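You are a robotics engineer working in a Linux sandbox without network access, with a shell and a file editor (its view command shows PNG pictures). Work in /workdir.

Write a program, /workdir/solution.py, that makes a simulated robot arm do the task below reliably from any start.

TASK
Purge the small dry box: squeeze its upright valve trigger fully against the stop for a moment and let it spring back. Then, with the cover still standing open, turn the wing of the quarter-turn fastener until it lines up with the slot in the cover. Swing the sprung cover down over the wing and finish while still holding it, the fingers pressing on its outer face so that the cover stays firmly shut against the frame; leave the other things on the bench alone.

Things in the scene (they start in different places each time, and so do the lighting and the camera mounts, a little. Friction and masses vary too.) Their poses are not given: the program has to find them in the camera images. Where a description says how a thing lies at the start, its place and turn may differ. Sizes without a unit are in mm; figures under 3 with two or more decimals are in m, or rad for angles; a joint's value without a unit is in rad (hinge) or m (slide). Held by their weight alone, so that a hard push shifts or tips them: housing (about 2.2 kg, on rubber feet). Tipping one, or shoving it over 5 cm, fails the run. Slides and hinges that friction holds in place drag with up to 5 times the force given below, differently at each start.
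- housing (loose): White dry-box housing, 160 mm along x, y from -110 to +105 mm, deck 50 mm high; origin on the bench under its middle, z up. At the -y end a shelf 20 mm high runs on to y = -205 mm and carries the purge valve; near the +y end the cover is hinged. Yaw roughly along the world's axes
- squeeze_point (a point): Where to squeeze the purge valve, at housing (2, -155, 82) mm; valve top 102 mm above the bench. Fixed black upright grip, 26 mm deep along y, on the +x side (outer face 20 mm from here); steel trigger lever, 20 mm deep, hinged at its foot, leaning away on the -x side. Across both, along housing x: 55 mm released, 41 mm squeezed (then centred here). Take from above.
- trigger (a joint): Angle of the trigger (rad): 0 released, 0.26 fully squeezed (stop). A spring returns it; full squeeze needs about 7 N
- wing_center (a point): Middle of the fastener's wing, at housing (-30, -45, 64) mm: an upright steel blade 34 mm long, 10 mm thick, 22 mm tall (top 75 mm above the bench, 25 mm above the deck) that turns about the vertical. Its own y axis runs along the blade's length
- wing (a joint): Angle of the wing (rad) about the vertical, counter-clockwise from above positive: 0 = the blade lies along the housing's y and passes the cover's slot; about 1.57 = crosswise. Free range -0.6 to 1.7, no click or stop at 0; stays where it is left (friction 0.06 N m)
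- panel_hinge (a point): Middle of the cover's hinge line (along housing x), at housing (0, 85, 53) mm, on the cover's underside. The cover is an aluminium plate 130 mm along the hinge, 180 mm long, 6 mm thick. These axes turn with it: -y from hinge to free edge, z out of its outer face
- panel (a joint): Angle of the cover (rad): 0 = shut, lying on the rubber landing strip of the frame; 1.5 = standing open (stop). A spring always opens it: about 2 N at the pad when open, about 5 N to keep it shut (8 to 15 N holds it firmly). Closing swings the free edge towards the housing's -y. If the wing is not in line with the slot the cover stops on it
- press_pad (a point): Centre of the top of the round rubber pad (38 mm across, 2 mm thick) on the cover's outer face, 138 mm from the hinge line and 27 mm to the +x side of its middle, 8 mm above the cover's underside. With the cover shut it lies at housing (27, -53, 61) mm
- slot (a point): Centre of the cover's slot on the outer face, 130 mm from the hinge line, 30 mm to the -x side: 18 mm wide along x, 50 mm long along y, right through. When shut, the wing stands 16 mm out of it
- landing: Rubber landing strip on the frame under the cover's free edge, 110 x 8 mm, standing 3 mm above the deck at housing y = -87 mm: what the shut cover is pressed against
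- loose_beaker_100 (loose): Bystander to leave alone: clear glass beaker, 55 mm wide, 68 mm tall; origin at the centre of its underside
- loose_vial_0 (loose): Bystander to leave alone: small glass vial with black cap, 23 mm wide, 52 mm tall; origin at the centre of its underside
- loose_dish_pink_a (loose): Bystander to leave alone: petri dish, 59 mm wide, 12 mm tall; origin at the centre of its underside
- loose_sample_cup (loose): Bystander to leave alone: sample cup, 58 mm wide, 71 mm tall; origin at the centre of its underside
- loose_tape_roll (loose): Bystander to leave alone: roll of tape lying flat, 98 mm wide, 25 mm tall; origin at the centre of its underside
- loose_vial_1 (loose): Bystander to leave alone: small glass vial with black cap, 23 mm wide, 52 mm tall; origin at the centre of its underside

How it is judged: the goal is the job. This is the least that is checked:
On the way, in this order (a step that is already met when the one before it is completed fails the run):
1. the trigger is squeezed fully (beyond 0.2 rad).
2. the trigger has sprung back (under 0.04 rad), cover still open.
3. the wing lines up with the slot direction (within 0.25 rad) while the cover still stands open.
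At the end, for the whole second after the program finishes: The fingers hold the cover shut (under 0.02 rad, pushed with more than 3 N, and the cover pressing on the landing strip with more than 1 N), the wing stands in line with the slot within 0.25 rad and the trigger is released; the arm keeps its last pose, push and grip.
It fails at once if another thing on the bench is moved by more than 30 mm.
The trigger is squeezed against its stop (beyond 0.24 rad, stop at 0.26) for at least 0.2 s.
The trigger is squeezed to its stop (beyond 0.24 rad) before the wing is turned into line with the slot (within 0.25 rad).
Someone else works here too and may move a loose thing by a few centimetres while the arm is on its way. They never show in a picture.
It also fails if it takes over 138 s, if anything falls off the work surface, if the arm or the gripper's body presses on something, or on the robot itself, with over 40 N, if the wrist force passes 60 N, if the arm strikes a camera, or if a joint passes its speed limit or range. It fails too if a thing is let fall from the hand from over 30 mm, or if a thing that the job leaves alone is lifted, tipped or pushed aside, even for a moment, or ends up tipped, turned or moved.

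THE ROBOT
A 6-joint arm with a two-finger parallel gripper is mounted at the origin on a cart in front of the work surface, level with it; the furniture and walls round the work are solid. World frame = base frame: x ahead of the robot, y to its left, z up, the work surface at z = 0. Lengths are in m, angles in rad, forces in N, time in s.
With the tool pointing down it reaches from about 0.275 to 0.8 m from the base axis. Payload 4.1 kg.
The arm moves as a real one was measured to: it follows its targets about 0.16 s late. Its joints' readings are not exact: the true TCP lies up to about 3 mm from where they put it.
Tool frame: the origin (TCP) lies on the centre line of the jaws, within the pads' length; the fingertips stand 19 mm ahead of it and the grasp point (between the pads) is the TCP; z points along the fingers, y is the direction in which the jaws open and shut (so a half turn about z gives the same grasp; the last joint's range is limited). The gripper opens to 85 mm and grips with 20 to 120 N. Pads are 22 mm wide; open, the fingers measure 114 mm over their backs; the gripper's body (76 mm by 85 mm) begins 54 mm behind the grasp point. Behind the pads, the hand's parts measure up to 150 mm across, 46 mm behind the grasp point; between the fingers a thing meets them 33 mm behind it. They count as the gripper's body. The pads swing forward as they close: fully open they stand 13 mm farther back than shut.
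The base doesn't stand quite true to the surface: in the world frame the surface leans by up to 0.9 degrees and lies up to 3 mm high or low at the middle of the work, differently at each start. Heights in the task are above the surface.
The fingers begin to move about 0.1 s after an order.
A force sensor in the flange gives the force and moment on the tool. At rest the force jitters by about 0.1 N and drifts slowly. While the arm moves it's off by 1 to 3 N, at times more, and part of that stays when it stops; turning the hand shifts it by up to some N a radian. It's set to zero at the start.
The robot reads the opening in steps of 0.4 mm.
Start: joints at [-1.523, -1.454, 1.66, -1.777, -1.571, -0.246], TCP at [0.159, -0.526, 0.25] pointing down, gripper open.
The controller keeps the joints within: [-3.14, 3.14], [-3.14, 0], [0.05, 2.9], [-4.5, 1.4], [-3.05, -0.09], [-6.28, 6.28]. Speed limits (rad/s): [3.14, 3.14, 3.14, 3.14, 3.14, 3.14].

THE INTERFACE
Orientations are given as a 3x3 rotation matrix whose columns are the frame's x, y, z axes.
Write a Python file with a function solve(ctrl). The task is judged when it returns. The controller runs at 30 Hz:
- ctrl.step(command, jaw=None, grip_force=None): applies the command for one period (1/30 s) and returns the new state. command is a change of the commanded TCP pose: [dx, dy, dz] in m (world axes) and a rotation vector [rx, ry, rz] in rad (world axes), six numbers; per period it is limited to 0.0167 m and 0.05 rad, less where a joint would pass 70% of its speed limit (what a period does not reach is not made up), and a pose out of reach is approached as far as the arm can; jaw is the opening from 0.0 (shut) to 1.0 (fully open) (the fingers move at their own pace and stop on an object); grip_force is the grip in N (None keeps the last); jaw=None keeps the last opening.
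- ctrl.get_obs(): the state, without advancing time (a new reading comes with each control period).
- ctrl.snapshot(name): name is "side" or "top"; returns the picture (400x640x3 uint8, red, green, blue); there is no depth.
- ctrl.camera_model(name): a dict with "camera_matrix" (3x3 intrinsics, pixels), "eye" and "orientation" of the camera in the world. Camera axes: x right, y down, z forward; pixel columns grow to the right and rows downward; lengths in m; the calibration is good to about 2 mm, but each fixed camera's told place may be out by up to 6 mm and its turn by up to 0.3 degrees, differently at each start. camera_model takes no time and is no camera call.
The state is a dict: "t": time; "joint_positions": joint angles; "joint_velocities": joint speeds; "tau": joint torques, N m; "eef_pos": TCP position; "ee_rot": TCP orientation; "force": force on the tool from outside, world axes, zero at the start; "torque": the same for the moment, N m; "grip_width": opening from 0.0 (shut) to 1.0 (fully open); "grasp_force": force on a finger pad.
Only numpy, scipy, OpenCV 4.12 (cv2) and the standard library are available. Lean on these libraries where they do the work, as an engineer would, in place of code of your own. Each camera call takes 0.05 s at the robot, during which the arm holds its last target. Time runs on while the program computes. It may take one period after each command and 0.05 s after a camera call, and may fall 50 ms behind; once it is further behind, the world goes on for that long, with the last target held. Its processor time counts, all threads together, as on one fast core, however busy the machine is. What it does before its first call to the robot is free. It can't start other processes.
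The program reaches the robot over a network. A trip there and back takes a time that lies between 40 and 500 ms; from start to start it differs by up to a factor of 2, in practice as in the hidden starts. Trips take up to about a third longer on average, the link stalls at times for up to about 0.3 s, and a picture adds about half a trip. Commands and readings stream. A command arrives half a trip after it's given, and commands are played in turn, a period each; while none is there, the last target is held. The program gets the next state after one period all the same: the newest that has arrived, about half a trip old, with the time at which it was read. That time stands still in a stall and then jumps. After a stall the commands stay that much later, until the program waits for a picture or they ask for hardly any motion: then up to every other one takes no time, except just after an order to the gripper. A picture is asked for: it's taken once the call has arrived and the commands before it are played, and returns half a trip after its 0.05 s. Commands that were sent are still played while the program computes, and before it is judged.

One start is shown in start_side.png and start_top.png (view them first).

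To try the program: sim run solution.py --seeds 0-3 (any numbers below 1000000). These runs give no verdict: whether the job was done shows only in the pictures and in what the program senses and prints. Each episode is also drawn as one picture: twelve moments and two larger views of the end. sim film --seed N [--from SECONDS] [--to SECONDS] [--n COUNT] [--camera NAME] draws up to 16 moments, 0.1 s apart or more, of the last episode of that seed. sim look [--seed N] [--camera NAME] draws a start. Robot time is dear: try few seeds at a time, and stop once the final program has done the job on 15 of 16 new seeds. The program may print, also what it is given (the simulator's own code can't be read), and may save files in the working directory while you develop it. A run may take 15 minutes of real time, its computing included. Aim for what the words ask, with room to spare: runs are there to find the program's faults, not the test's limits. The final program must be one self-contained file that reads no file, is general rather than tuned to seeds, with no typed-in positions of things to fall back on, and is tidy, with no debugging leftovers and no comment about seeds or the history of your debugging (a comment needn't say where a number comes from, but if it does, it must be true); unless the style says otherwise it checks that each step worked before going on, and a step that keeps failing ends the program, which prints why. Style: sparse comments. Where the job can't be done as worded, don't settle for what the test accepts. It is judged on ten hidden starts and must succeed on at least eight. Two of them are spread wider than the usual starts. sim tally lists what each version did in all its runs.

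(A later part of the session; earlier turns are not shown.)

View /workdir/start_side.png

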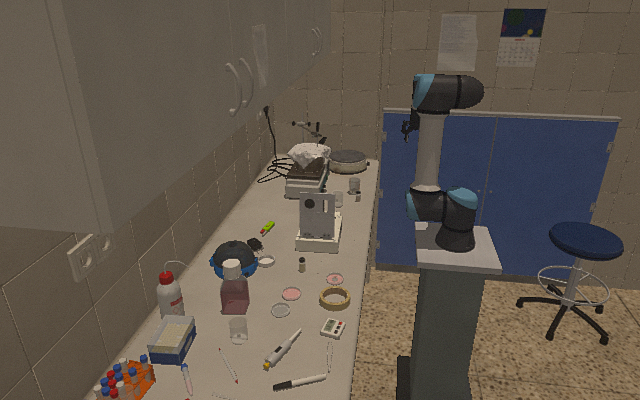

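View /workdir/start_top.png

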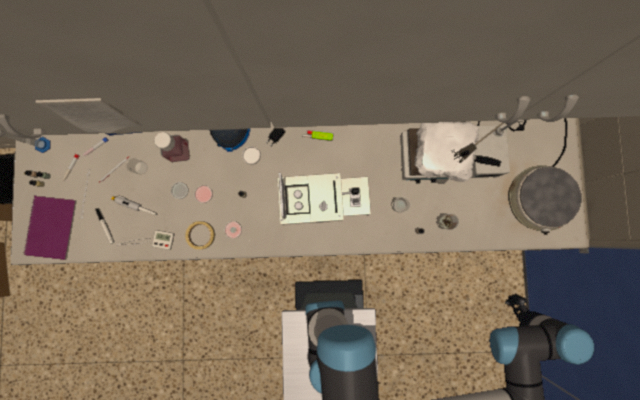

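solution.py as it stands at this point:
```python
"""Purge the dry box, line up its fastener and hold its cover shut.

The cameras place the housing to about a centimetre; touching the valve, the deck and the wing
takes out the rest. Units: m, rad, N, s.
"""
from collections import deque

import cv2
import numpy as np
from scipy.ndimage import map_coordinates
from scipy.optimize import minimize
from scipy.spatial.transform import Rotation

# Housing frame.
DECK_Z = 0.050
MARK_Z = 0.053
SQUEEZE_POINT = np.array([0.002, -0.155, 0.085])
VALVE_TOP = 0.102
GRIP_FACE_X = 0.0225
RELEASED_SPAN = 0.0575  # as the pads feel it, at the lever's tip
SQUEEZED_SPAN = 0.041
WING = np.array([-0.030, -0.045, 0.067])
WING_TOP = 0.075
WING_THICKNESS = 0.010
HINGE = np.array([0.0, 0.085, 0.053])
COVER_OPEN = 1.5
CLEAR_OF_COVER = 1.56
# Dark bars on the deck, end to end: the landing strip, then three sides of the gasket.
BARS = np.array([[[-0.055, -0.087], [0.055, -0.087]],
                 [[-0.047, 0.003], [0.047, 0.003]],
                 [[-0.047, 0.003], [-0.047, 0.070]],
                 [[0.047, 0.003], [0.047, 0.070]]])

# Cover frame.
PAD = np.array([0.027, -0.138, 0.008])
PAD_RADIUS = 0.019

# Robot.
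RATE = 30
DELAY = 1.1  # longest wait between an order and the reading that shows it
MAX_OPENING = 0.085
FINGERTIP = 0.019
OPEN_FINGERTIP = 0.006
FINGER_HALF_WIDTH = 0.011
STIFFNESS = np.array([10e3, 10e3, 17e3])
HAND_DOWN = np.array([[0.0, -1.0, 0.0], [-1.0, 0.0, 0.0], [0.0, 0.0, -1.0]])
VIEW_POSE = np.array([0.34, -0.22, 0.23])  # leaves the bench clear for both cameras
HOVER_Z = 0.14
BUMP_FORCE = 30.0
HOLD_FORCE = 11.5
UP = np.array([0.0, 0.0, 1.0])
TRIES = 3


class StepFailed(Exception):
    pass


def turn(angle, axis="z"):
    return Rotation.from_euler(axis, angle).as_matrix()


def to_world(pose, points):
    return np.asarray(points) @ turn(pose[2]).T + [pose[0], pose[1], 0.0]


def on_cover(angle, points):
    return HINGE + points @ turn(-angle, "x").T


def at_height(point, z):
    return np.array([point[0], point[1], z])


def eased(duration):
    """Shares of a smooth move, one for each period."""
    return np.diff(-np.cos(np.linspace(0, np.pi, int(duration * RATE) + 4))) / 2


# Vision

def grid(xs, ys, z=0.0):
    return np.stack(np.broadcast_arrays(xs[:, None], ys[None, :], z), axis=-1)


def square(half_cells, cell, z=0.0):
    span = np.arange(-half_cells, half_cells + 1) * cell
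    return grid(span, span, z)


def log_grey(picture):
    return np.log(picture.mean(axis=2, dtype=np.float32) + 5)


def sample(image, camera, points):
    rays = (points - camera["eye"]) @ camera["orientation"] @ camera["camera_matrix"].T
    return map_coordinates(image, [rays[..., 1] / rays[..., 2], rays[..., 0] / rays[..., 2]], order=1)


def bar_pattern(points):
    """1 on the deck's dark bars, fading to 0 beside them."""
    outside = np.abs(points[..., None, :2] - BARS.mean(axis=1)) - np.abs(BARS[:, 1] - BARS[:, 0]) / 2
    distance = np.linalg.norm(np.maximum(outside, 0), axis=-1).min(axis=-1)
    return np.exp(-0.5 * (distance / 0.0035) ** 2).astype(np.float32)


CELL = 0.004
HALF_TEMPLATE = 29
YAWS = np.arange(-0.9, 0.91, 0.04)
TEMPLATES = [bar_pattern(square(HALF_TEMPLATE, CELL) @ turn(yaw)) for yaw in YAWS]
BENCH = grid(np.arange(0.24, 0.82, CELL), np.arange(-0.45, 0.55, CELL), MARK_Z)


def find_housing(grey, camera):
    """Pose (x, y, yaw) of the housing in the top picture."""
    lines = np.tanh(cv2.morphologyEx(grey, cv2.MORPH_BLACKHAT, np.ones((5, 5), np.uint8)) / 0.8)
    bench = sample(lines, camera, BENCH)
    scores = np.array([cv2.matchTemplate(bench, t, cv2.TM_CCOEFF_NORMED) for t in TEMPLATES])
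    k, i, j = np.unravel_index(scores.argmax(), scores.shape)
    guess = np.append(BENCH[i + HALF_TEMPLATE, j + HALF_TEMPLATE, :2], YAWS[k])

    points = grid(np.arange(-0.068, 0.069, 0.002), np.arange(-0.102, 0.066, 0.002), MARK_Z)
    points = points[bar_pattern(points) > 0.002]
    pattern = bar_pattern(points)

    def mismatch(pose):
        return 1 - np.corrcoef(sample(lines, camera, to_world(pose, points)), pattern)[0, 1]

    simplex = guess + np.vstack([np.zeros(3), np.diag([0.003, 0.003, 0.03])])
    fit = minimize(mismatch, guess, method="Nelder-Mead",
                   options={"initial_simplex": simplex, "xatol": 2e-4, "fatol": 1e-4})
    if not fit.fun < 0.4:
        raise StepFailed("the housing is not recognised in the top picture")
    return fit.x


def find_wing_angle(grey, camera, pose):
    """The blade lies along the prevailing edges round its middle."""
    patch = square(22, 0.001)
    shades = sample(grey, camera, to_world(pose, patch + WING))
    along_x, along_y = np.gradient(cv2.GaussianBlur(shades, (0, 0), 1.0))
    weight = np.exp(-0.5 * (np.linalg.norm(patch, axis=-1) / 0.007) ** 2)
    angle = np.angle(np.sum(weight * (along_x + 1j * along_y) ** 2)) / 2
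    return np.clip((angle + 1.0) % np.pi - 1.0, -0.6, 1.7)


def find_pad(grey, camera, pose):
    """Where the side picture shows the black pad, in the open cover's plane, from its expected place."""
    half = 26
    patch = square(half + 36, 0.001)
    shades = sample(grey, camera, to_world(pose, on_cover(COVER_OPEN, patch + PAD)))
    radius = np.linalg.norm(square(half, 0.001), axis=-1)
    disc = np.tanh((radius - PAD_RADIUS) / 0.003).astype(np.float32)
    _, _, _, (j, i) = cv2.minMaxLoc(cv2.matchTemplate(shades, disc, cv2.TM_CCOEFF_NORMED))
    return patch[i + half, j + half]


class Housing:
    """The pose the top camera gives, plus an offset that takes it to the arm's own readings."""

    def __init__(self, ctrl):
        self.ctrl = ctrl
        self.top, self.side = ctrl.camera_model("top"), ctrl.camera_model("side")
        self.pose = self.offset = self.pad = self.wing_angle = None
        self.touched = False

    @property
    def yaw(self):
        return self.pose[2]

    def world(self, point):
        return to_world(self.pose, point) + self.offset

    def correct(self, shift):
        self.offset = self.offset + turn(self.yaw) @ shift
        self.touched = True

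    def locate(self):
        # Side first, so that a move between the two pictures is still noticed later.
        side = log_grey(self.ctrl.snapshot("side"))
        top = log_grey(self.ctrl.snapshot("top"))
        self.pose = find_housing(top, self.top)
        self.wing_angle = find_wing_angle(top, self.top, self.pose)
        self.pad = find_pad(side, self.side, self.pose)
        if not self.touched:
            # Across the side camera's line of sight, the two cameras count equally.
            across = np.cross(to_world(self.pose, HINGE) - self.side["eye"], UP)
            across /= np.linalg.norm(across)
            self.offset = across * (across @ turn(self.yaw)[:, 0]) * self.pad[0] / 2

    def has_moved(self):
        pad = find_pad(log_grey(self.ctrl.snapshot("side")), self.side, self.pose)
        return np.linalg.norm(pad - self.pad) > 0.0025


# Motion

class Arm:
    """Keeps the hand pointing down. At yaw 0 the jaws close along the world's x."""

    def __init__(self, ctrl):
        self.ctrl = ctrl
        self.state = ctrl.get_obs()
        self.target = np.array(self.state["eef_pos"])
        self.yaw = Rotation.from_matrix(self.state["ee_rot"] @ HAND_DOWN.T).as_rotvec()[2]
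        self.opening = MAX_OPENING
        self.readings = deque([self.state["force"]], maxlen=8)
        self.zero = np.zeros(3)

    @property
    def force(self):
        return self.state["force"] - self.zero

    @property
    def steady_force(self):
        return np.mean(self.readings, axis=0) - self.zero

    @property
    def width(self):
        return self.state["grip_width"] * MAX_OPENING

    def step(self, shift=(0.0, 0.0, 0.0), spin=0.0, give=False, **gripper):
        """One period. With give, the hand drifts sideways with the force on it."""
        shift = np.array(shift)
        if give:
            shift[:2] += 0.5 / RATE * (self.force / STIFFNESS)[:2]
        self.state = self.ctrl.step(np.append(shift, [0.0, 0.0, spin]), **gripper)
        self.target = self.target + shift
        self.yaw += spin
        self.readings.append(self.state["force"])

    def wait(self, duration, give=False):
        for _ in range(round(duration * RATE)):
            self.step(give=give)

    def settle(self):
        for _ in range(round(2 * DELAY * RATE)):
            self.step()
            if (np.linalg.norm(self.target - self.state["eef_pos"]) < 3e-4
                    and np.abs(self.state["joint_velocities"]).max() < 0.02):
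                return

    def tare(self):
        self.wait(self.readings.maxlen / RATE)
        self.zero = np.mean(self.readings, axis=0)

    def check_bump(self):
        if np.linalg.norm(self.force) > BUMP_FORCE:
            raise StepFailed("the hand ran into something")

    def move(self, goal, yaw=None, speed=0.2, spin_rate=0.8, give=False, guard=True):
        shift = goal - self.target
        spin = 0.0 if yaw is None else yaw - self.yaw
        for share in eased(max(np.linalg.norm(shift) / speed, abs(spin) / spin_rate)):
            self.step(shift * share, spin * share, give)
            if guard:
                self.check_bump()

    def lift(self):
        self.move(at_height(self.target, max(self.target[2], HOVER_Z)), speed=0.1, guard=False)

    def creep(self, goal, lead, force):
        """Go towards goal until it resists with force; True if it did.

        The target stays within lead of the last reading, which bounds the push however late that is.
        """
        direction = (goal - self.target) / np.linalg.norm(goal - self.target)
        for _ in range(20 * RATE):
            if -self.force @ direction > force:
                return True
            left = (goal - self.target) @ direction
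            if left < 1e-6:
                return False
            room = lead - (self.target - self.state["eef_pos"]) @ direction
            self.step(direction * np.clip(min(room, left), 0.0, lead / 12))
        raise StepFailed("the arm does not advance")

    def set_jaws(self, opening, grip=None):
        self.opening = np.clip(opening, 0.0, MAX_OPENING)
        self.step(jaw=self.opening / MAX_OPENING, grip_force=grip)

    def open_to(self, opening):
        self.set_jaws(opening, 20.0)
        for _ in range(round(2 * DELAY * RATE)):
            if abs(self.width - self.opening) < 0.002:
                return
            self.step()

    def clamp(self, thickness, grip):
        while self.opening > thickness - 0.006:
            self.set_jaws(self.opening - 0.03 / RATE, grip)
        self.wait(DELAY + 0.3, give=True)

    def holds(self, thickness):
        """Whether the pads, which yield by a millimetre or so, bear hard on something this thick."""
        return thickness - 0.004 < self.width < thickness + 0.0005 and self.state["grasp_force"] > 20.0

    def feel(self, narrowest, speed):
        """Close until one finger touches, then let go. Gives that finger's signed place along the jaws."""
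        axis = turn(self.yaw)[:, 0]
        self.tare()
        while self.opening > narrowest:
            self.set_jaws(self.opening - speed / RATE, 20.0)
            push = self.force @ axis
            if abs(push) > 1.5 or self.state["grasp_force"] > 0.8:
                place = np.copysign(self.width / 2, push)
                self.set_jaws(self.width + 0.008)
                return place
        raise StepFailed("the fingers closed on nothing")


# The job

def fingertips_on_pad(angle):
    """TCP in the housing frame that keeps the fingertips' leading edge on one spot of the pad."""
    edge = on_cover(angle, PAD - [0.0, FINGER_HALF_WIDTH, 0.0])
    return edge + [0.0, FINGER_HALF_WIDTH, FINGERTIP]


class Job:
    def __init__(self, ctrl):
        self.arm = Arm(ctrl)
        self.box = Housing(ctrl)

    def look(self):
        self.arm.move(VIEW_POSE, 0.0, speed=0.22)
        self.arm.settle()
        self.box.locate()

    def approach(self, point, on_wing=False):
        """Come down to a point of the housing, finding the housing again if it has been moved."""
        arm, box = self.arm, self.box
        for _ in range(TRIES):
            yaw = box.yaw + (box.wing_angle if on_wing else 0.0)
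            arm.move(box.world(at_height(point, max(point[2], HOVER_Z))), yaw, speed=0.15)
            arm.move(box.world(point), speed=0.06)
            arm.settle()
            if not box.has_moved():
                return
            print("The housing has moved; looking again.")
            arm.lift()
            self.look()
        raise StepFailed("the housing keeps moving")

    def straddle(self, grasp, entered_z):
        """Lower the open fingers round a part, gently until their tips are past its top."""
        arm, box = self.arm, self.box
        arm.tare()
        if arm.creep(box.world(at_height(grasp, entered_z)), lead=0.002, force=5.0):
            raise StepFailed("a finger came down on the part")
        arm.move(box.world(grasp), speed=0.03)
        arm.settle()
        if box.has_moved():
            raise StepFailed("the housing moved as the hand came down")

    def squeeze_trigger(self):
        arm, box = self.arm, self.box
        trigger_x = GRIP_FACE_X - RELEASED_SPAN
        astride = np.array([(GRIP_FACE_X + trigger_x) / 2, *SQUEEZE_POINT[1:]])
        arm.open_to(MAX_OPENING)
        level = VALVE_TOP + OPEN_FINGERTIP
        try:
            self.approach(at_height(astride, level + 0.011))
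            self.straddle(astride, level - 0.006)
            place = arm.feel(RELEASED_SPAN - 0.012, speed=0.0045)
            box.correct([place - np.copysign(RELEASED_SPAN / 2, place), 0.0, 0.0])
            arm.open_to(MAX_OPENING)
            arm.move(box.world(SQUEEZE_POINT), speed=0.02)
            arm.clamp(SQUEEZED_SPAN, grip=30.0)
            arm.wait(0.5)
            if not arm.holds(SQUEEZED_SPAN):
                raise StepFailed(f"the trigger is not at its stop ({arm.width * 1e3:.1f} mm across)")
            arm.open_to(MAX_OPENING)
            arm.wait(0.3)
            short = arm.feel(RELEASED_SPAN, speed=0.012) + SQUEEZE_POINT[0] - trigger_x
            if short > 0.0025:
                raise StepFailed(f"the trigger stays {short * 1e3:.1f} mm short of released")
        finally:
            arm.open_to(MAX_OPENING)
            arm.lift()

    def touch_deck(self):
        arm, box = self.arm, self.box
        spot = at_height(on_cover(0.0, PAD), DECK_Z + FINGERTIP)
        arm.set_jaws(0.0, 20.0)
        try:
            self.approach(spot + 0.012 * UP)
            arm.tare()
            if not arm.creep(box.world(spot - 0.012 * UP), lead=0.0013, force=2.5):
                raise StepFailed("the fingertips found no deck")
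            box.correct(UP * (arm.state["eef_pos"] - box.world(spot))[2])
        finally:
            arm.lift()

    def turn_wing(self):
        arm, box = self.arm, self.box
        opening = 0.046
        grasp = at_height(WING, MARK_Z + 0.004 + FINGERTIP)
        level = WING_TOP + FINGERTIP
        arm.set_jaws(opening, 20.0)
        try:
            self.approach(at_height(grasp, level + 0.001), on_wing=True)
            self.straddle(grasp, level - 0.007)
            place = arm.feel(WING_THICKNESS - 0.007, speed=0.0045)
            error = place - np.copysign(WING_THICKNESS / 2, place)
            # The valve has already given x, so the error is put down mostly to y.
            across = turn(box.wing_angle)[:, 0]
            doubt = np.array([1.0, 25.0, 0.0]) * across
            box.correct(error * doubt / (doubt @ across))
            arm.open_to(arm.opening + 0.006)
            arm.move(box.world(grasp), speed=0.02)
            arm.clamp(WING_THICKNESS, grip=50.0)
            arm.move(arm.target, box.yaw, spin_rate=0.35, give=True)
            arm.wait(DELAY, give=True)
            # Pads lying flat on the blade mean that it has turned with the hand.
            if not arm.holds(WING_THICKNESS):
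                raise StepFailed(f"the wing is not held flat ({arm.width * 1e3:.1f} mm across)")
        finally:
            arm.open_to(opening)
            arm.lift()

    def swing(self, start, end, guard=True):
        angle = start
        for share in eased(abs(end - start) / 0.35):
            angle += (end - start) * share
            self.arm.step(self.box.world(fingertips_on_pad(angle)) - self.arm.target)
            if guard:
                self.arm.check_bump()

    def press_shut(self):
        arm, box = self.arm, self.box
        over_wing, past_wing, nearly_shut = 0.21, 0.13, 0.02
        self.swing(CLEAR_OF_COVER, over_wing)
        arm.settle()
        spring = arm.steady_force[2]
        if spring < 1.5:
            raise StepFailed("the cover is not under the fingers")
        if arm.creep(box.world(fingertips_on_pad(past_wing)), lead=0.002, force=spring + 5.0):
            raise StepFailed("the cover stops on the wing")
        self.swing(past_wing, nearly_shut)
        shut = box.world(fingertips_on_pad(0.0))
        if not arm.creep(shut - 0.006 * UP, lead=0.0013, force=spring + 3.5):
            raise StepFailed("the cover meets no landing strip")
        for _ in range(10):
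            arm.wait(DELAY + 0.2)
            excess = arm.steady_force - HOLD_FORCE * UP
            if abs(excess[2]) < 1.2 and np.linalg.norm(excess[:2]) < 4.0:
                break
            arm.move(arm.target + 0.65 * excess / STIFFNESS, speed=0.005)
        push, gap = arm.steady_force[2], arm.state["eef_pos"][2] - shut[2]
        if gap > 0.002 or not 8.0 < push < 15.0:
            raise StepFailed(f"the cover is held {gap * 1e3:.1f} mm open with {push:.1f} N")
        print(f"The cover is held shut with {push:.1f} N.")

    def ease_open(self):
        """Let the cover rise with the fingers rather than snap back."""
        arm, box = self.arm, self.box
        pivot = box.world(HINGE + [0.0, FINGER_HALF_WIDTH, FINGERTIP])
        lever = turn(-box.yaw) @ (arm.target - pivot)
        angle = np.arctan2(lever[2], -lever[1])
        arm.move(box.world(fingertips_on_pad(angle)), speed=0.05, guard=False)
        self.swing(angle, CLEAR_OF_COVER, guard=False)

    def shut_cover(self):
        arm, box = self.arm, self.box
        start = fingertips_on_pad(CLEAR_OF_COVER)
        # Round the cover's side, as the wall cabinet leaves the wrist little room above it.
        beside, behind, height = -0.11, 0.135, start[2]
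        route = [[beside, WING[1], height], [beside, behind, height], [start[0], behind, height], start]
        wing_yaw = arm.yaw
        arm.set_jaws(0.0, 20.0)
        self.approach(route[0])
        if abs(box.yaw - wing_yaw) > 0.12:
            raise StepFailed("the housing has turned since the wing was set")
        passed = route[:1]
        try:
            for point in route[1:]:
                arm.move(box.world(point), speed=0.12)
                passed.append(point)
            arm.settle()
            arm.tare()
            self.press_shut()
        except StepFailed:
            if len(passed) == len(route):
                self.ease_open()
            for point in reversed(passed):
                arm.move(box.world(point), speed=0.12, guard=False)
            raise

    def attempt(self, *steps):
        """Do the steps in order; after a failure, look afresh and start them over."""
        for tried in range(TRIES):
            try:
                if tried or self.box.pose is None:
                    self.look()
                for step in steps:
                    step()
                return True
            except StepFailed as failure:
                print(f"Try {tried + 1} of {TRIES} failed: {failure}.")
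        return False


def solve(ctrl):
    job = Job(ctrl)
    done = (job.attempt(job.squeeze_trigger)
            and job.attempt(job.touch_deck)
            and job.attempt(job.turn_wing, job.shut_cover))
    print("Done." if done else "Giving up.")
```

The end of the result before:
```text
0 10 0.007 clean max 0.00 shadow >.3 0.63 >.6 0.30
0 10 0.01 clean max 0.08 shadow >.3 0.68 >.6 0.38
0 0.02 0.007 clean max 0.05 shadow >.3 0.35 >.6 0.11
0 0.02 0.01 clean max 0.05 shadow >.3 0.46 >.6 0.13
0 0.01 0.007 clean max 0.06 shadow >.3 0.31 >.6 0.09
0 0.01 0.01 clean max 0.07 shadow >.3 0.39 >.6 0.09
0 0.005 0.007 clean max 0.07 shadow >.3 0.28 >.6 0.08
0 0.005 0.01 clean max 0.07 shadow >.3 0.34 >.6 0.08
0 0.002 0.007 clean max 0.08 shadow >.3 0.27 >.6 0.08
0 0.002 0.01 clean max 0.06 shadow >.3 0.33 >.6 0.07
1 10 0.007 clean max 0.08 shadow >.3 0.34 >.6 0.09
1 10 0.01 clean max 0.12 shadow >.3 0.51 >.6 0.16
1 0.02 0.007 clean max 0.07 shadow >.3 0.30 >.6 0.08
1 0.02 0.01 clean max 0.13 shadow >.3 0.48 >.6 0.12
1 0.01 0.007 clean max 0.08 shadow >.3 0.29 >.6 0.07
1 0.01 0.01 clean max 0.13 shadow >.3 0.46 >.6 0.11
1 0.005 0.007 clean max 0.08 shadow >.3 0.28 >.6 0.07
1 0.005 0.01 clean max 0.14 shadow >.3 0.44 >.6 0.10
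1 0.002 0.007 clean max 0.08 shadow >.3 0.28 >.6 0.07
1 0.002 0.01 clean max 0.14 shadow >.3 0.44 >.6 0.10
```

```bash
cd /workdir; python3 - <<'E'
s=open('solution.py').read()
a='''    angle = np.angle(np.sum(weight * (along_x + 1j * along_y) ** 2)) / 2
'''
assert a in s
s=s.replace(a,'''    # Strong edges count no more than faint ones, so that a shadow does not outvote the blade.
    edges = along_x + 1j * along_y
    angle = np.angle(np.sum(weight * edges ** 2 / (np.abs(edges) ** 2 + 0.005 ** 2))) / 2
''')
open('solution.py','w').write(s)
E
sim run solution.py --seeds 122-123; sim run solution.py --seeds 100-103; sed -n '/^class Job/,$p' solution.py
```

```text
seed 122: ran (99.37 s)
  peaks (forces smoothed over 0.04 s; joint_speed as a share of its limit): {'wrist_N': 16.83, 'joint_speed': 0.46}; upsets: ['housing was moved 25 mm at 5.4 s']
  printed:
    The housing has moved; looking again.
    The cover is held shut with 11.7 N.
    Done.
seed 123: ran (97.67 s)
  peaks (forces smoothed over 0.04 s; joint_speed as a share of its limit): {'wrist_N': 24.34, 'joint_speed': 0.44}; upsets: ['housing was moved 18 mm at 4.8 s']
  printed:
    The housing has moved; looking again.
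    The cover is held shut with 10.9 N.
    Done.
seed 122 drawn, picture: /workdir/pics/film_27_122.png
seed 123 drawn, picture: /workdir/pics/film_27_123.png
2 run
seed 100: ran (86.14 s)
  peaks (forces smoothed over 0.04 s; joint_speed as a share of its limit): {'wrist_N': 26.72, 'joint_speed': 0.37}
  printed:
    The cover is held shut with 11.0 N.
    Done.
seed 101: ran (88.99 s)
  peaks (forces smoothed over 0.04 s; joint_speed as a share of its limit): {'wrist_N': 18.67, 'joint_speed': 0.38}
  printed:
    The cover is held shut with 12.4 N.
    Done.
seed 102: ran (107.13 s)
  peaks (forces smoothed over 0.04 s; joint_speed as a share of its limit): {'wrist_N': 17.31, 'joint_speed': 0.37}; upsets: ['housing was moved 26 mm at 5.8 s']
  printed:
    The housing has moved; looking again.
    The cover is held shut with 12.2 N.
    Done.
seed 103: ran (110.94 s)
  peaks (forces smoothed over 0.04 s; joint_speed as a share of its limit): {'wrist_N': 21.27, 'joint_speed': 0.37}; upsets: ['housing was moved 18 mm at 5.9 s']
  printed:
    The housing has moved; looking again.
    The cover is held shut with 12.6 N.
    Done.
seed 100 drawn, picture: /workdir/pics/film_31_100.png
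seed 101 drawn, picture: /workdir/pics/film_31_101.png
seed 102 drawn, picture: /workdir/pics/film_31_102.png
seed 103 drawn, picture: /workdir/pics/film_31_103.png
4 run
class Job:
    def __init__(self, ctrl):
        self.arm = Arm(ctrl)
        self.box = Housing(ctrl)

    def look(self):
        self.arm.move(VIEW_POSE, 0.0, speed=0.22)
        self.arm.settle()
        self.box.locate()

    def approach(self, point, on_wing=False):
        """Come down to a point of the housing, finding the housing again if it has been moved."""
        arm, box = self.arm, self.box
        for _ in range(TRIES):
            yaw = box.yaw + (box.wing_angle if on_wing else 0.0)
            arm.move(box.world(at_height(point, max(point[2], HOVER_Z))), yaw, speed=0.15)
            arm.move(box.world(point), speed=0.06)
            arm.settle()
            if not box.has_moved():
                return
            print("The housing has moved; looking again.")
            arm.lift()
            self.look()
        raise StepFailed("the housing keeps moving")

    def straddle(self, grasp, entered_z):
        """Lower the open fingers round a part, gently until their tips are past its top."""
        arm, box = self.arm, self.box
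        arm.tare()
        if arm.creep(box.world(at_height(grasp, entered_z)), lead=0.002, force=5.0):
            raise StepFailed("a finger came down on the part")
        arm.move(box.world(grasp), speed=0.03)
        arm.settle()
        if box.has_moved():
            raise StepFailed("the housing moved as the hand came down")

    def squeeze_trigger(self):
        arm, box = self.arm, self.box
        trigger_x = GRIP_FACE_X - RELEASED_SPAN
        astride = np.array([(GRIP_FACE_X + trigger_x) / 2, *SQUEEZE_POINT[1:]])
        arm.open_to(MAX_OPENING)
        level = VALVE_TOP + OPEN_FINGERTIP
        try:
            self.approach(at_height(astride, level + 0.011))
            self.straddle(astride, level - 0.006)
            place = arm.feel(RELEASED_SPAN - 0.012, speed=0.0045)
            box.correct([place - np.copysign(RELEASED_SPAN / 2, place), 0.0, 0.0])
            arm.open_to(MAX_OPENING)
            arm.move(box.world(SQUEEZE_POINT), speed=0.02)
            arm.clamp(SQUEEZED_SPAN, grip=30.0)
            arm.wait(0.5)
            if not arm.holds(SQUEEZED_SPAN):
                raise StepFailed(f"the trigger is not at its stop ({arm.width * 1e3:.1f} mm across)")
            arm.open_to(MAX_OPENING)
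            arm.wait(0.3)
            short = arm.feel(RELEASED_SPAN, speed=0.012) + SQUEEZE_POINT[0] - trigger_x
            if short > 0.0025:
                raise StepFailed(f"the trigger stays {short * 1e3:.1f} mm short of released")
        finally:
            arm.open_to(MAX_OPENING)
            arm.lift()

    def touch_deck(self):
        arm, box = self.arm, self.box
        spot = at_height(on_cover(0.0, PAD), DECK_Z + FINGERTIP)
        arm.set_jaws(0.0, 20.0)
        try:
            self.approach(spot + 0.012 * UP)
            arm.tare()
            if not arm.creep(box.world(spot - 0.012 * UP), lead=0.0013, force=2.5):
                raise StepFailed("the fingertips found no deck")
            box.correct(UP * (arm.state["eef_pos"] - box.world(spot))[2])
        finally:
            arm.lift()

    def turn_wing(self):
        arm, box = self.arm, self.box
        opening = 0.046
        grasp = at_height(WING, MARK_Z + 0.004 + FINGERTIP)
        level = WING_TOP + FINGERTIP
        arm.set_jaws(opening, 20.0)
        try:
            self.approach(at_height(grasp, level + 0.001), on_wing=True)
            self.straddle(grasp, level - 0.007)
            place = arm.feel(WING_THICKNESS - 0.007, speed=0.0045)
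            error = place - np.copysign(WING_THICKNESS / 2, place)
            # The valve has already given x, so the error is put down mostly to y.
            across = turn(box.wing_angle)[:, 0]
            doubt = np.array([1.0, 25.0, 0.0]) * across
            box.correct(error * doubt / (doubt @ across))
            arm.open_to(arm.opening + 0.006)
            arm.move(box.world(grasp), speed=0.02)
            arm.clamp(WING_THICKNESS, grip=50.0)
            arm.move(arm.target, box.yaw, spin_rate=0.35, give=True)
            arm.wait(DELAY, give=True)
            # Pads lying flat on the blade mean that it has turned with the hand.
            if not arm.holds(WING_THICKNESS):
                raise StepFailed(f"the wing is not held flat ({arm.width * 1e3:.1f} mm across)")
        finally:
            arm.open_to(opening)
            arm.lift()

    def swing(self, start, end, guard=True):
        angle = start
        for share in eased(abs(end - start) / 0.35):
            angle += (end - start) * share
            self.arm.step(self.box.world(fingertips_on_pad(angle)) - self.arm.target)
            if guard:
                self.arm.check_bump()

    def press_shut(self):
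        arm, box = self.arm, self.box
        over_wing, past_wing, nearly_shut = 0.21, 0.13, 0.02
        self.swing(CLEAR_OF_COVER, over_wing)
        arm.settle()
        spring = arm.steady_force[2]
        if spring < 1.5:
            raise StepFailed("the cover is not under the fingers")
        if arm.creep(box.world(fingertips_on_pad(past_wing)), lead=0.002, force=spring + 5.0):
            raise StepFailed("the cover stops on the wing")
        self.swing(past_wing, nearly_shut)
        shut = box.world(fingertips_on_pad(0.0))
        if not arm.creep(shut - 0.006 * UP, lead=0.0013, force=spring + 3.5):
            raise StepFailed("the cover meets no landing strip")
        for _ in range(10):
            arm.wait(DELAY + 0.2)
            excess = arm.steady_force - HOLD_FORCE * UP
            if abs(excess[2]) < 1.2 and np.linalg.norm(excess[:2]) < 4.0:
                break
            arm.move(arm.target + 0.65 * excess / STIFFNESS, speed=0.005)
        push, gap = arm.steady_force[2], arm.state["eef_pos"][2] - shut[2]
        if gap > 0.002 or not 8.0 < push < 15.0:
            raise StepFailed(f"the cover is held {gap * 1e3:.1f} mm open with {push:.1f} N")
        print(f"The cover is held shut with {push:.1f} N.")

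    def ease_open(self):
        """Let the cover rise with the fingers rather than snap back."""
        arm, box = self.arm, self.box
        pivot = box.world(HINGE + [0.0, FINGER_HALF_WIDTH, FINGERTIP])
        lever = turn(-box.yaw) @ (arm.target - pivot)
        angle = np.arctan2(lever[2], -lever[1])
        arm.move(box.world(fingertips_on_pad(angle)), speed=0.05, guard=False)
        self.swing(angle, CLEAR_OF_COVER, guard=False)

    def shut_cover(self):
        arm, box = self.arm, self.box
        start = fingertips_on_pad(CLEAR_OF_COVER)
        # Round the cover's side, as the wall cabinet leaves the wrist little room above it.
        beside, behind, height = -0.11, 0.135, start[2]
        route = [[beside, WING[1], height], [beside, behind, height], [start[0], behind, height], start]
        wing_yaw = arm.yaw
        arm.set_jaws(0.0, 20.0)
        self.approach(route[0])
        if abs(box.yaw - wing_yaw) > 0.12:
            raise StepFailed("the housing has turned since the wing was set")
        passed = route[:1]
        try:
            for point in route[1:]:
                arm.move(box.world(point), speed=0.12)
                passed.append(point)
            arm.settle()
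            arm.tare()
            self.press_shut()
        except StepFailed:
            if len(passed) == len(route):
                self.ease_open()
            for point in reversed(passed):
                arm.move(box.world(point), speed=0.12, guard=False)
            raise

    def attempt(self, *steps):
        """Do the steps in order; after a failure, look afresh and start them over."""
        for tried in range(TRIES):
            try:
                if tried or self.box.pose is None:
                    self.look()
                for step in steps:
                    step()
                return True
            except StepFailed as failure:
                print(f"Try {tried + 1} of {TRIES} failed: {failure}.")
        return False


def solve(ctrl):
    job = Job(ctrl)
    done = (job.attempt(job.squeeze_trigger)
            and job.attempt(job.touch_deck)
            and job.attempt(job.turn_wing, job.shut_cover))
    print("Done." if done else "Giving up.")
```

View /workdir/pics/film_27_123.png

```bash
cd /workdir; sim run solution.py --seeds 200-204
```

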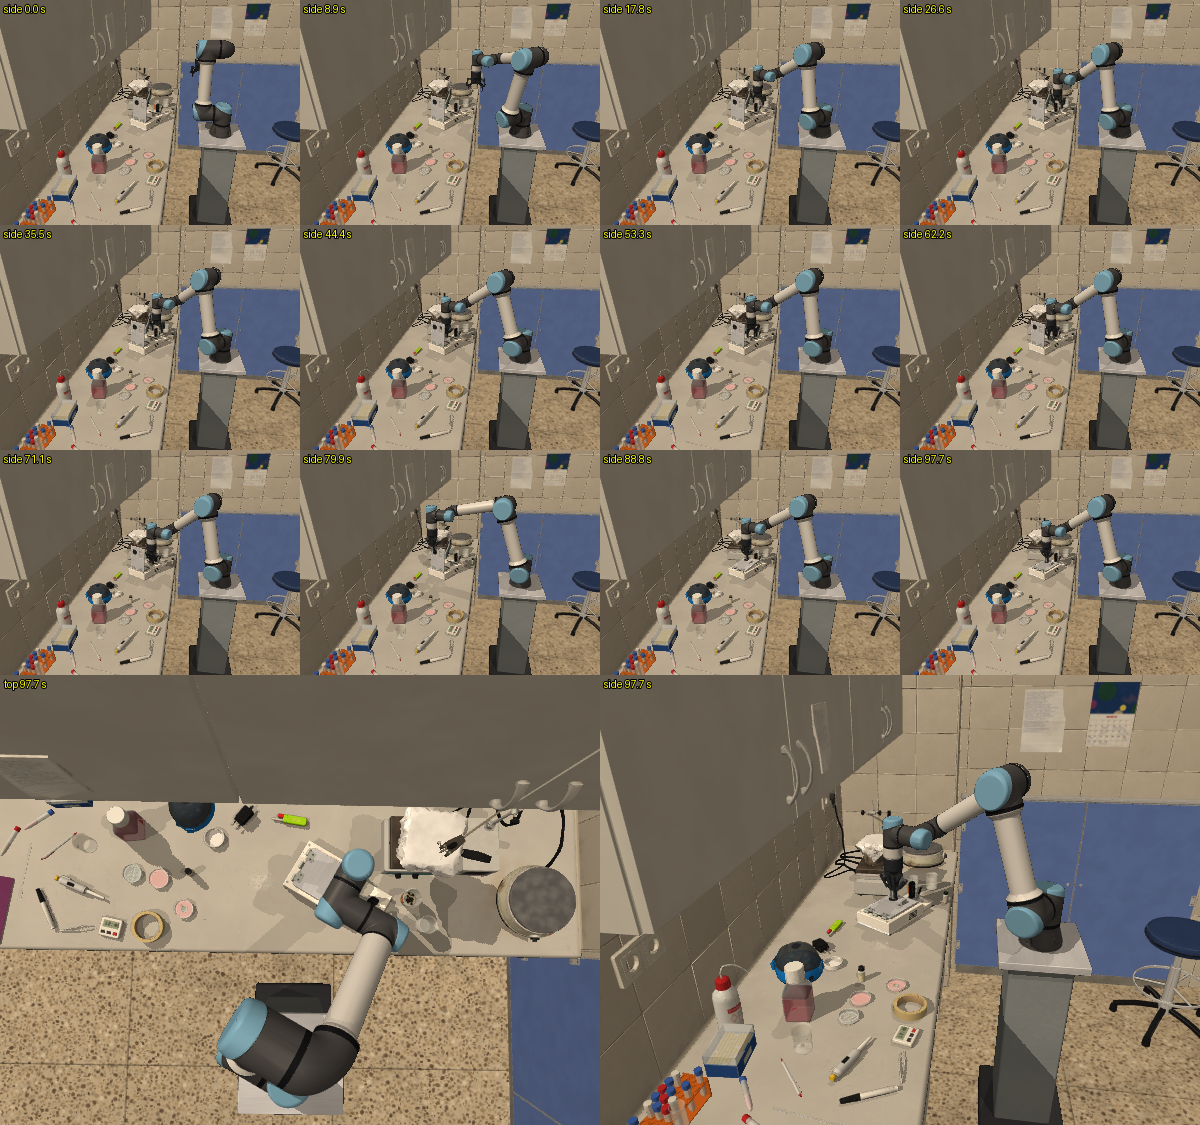

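```text
seed 200: ran (88.14 s)
  peaks (forces smoothed over 0.04 s; joint_speed as a share of its limit): {'wrist_N': 19.5, 'joint_speed': 0.37}
  printed:
    The cover is held shut with 12.6 N.
    Done.
seed 201: ran (102.74 s)
  peaks (forces smoothed over 0.04 s; joint_speed as a share of its limit): {'wrist_N': 24.2, 'joint_speed': 0.36}
  printed:
    The cover is held shut with 11.6 N.
    Done.
seed 202: ran (85.75 s)
  peaks (forces smoothed over 0.04 s; joint_speed as a share of its limit): {'wrist_N': 23.79, 'joint_speed': 0.37}
  printed:
    The cover is held shut with 10.5 N.
    Done.
seed 203: ran (99.79 s)
  peaks (forces smoothed over 0.04 s; joint_speed as a share of its limit): {'wrist_N': 27.23, 'joint_speed': 0.36}; upsets: ['housing was moved 23 mm at 6.1 s']
  printed:
    The housing has moved; looking again.
    The cover is held shut with 11.1 N.
    Done.
seed 204: ran (89.97 s)
  peaks (forces smoothed over 0.04 s; joint_speed as a share of its limit): {'wrist_N': 19.24, 'joint_speed': 0.37}
  printed:
    The cover is held shut with 12.6 N.
    Done.
seed 200 drawn, picture: /workdir/pics/film_36_200.png
seed 201 drawn, picture: /workdir/pics/film_36_201.png
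seed 202 drawn, picture: /workdir/pics/film_36_202.png
seed 203 drawn, picture: /workdir/pics/film_36_203.png
seed 204 drawn, picture: /workdir/pics/film_36_204.png
5 run
```

```bash
cd /workdir; sim run solution.py --seeds 205-209; sim tally solution.py
python3 - <<'E'
import cv2,glob,os
L=[]
for s in [122,123,100,101,102,103]+list(range(200,210)):
    f=max(glob.glob('pics/film_*_%d.png'%s),key=os.path.getmtime)
    c=cv2.resize(cv2.imread(f)[850:980,820:980],None,fx=3,fy=3,interpolation=cv2.INTER_CUBIC);cv2.putText(c,str(s),(5,25),0,.8,(0,0,255),2);L.append(c)
cv2.imwrite('z.png',cv2.vconcat([cv2.hconcat(L[i:i+4]) for i in range(0,16,4)]))
E
```

View /workdir/z.png

```text
seed 205: ran (105.72 s)
  peaks (forces smoothed over 0.04 s; joint_speed as a share of its limit): {'wrist_N': 20.98, 'joint_speed': 0.37}; upsets: ['housing was moved 21 mm at 6.1 s']
  printed:
    The housing has moved; looking again.
    The cover is held shut with 12.2 N.
    Done.
seed 206: ran (101.53 s)
  peaks (forces smoothed over 0.04 s; joint_speed as a share of its limit): {'wrist_N': 24.13, 'joint_speed': 0.38}; upsets: ['housing was moved 22 mm at 5.9 s']
  printed:
    The housing has moved; looking again.
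    The cover is held shut with 12.7 N.
    Done.
seed 207: ran (91.76 s)
  peaks (forces smoothed over 0.04 s; joint_speed as a share of its limit): {'wrist_N': 25.6, 'joint_speed': 0.38}; upsets: ['housing was moved 16 mm at 4.7 s']
  printed:
    The housing has moved; looking again.
    The cover is held shut with 10.5 N.
    Done.
seed 208: ran (95.74 s)
  peaks (forces smoothed over 0.04 s; joint_speed as a share of its limit): {'wrist_N': 19.84, 'joint_speed': 0.37}
  printed:
    The cover is held shut with 11.1 N.
    Done.
seed 209: ran (98.92 s)
  peaks (forces smoothed over 0.04 s; joint_speed as a share of its limit): {'wrist_N': 20.56, 'joint_speed': 0.37}
  printed:
    The cover is held shut with 11.4 N.
    Done.
seed 205 drawn, picture: /workdir/pics/film_41_205.png
seed 206 drawn, picture: /workdir/pics/film_41_206.png
seed 207 drawn, picture: /workdir/pics/film_41_207.png
seed 208 drawn, picture: /workdir/pics/film_41_208.png
seed 209 drawn, picture: /workdir/pics/film_41_209.png
5 run
version 1, cap.py: 8 runs, on seeds 0-7; peak wrist force 0 N, highest fall 0 mm, largest shift of a thing to be left alone 0 mm
version 2, exp.py: 2 runs, on seeds 0-1; peak wrist force 34 N, highest fall 0 mm, largest shift of a thing to be left alone 0 mm
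version 3, exp.py: 2 runs, on seeds 0-1; peak wrist force 23 N, highest fall 0 mm, largest shift of a thing to be left alone 0 mm
version 4, exp.py: 6 runs, on seeds 4-9; peak wrist force 62 N, highest fall 0 mm, largest shift of a thing to be left alone 0 mm
version 5, exp.py: 6 runs, on seeds 8-13; peak wrist force 28 N, highest fall 0 mm, largest shift of a thing to be left alone 0 mm
version 6, exp.py: 1 runs, on seeds 1; peak wrist force 28 N, highest fall 0 mm, largest shift of a thing to be left alone 0 mm
version 7, solution.py as it stands: 16 runs, on seeds 100-103,122-123,200-209; peak wrist force 27 N, highest fall 0 mm, largest shift of a thing to be left alone 0 mm
```

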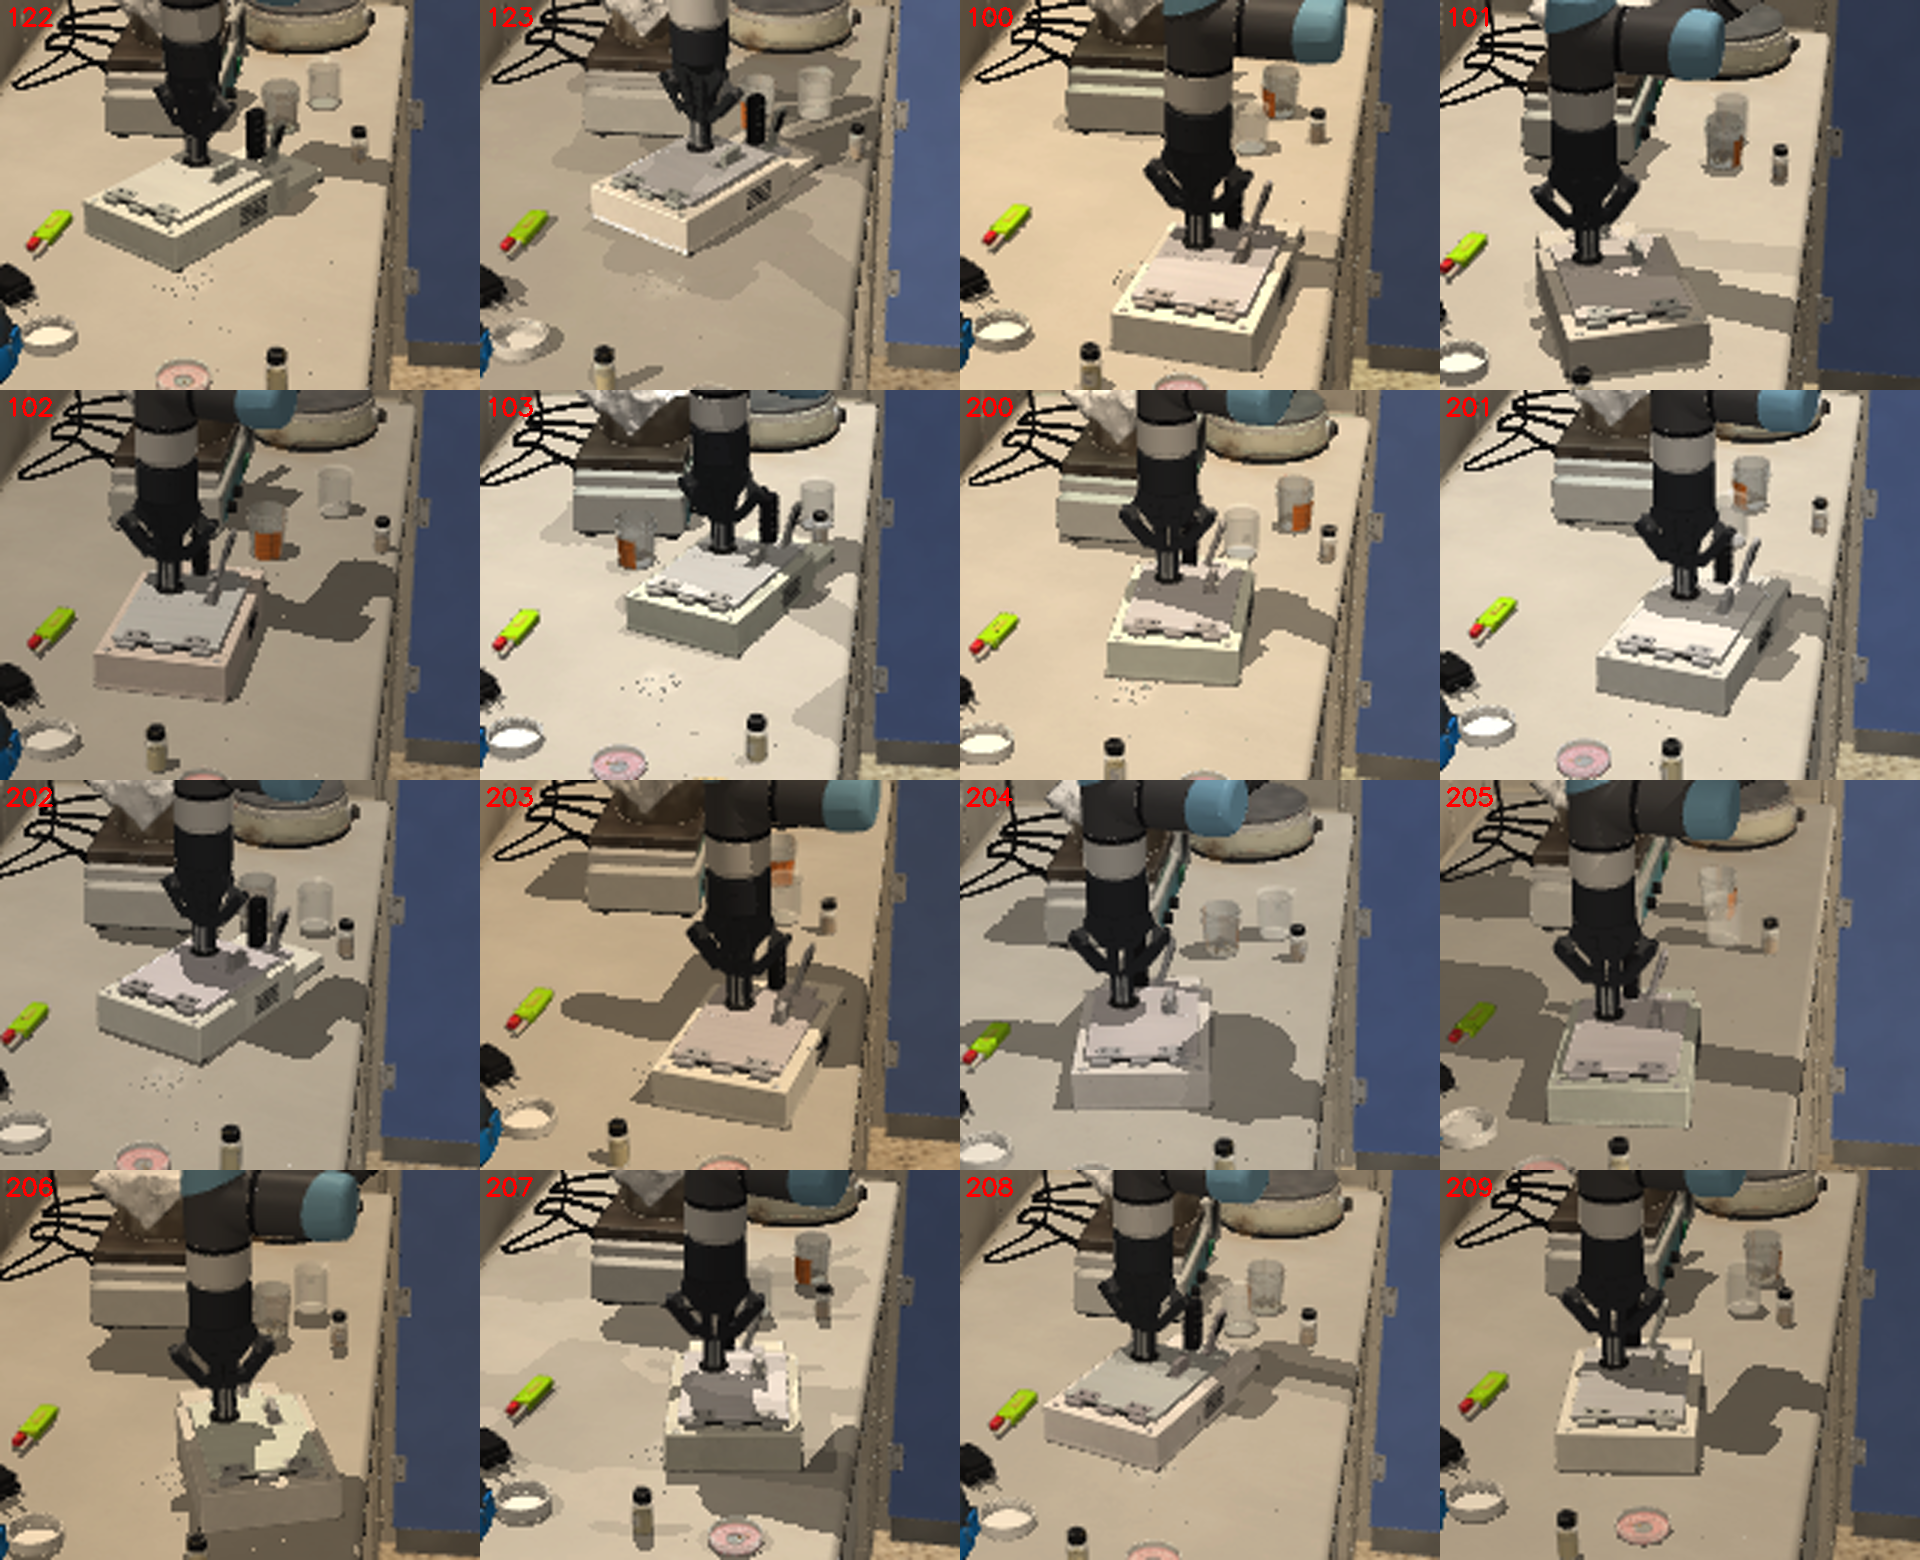

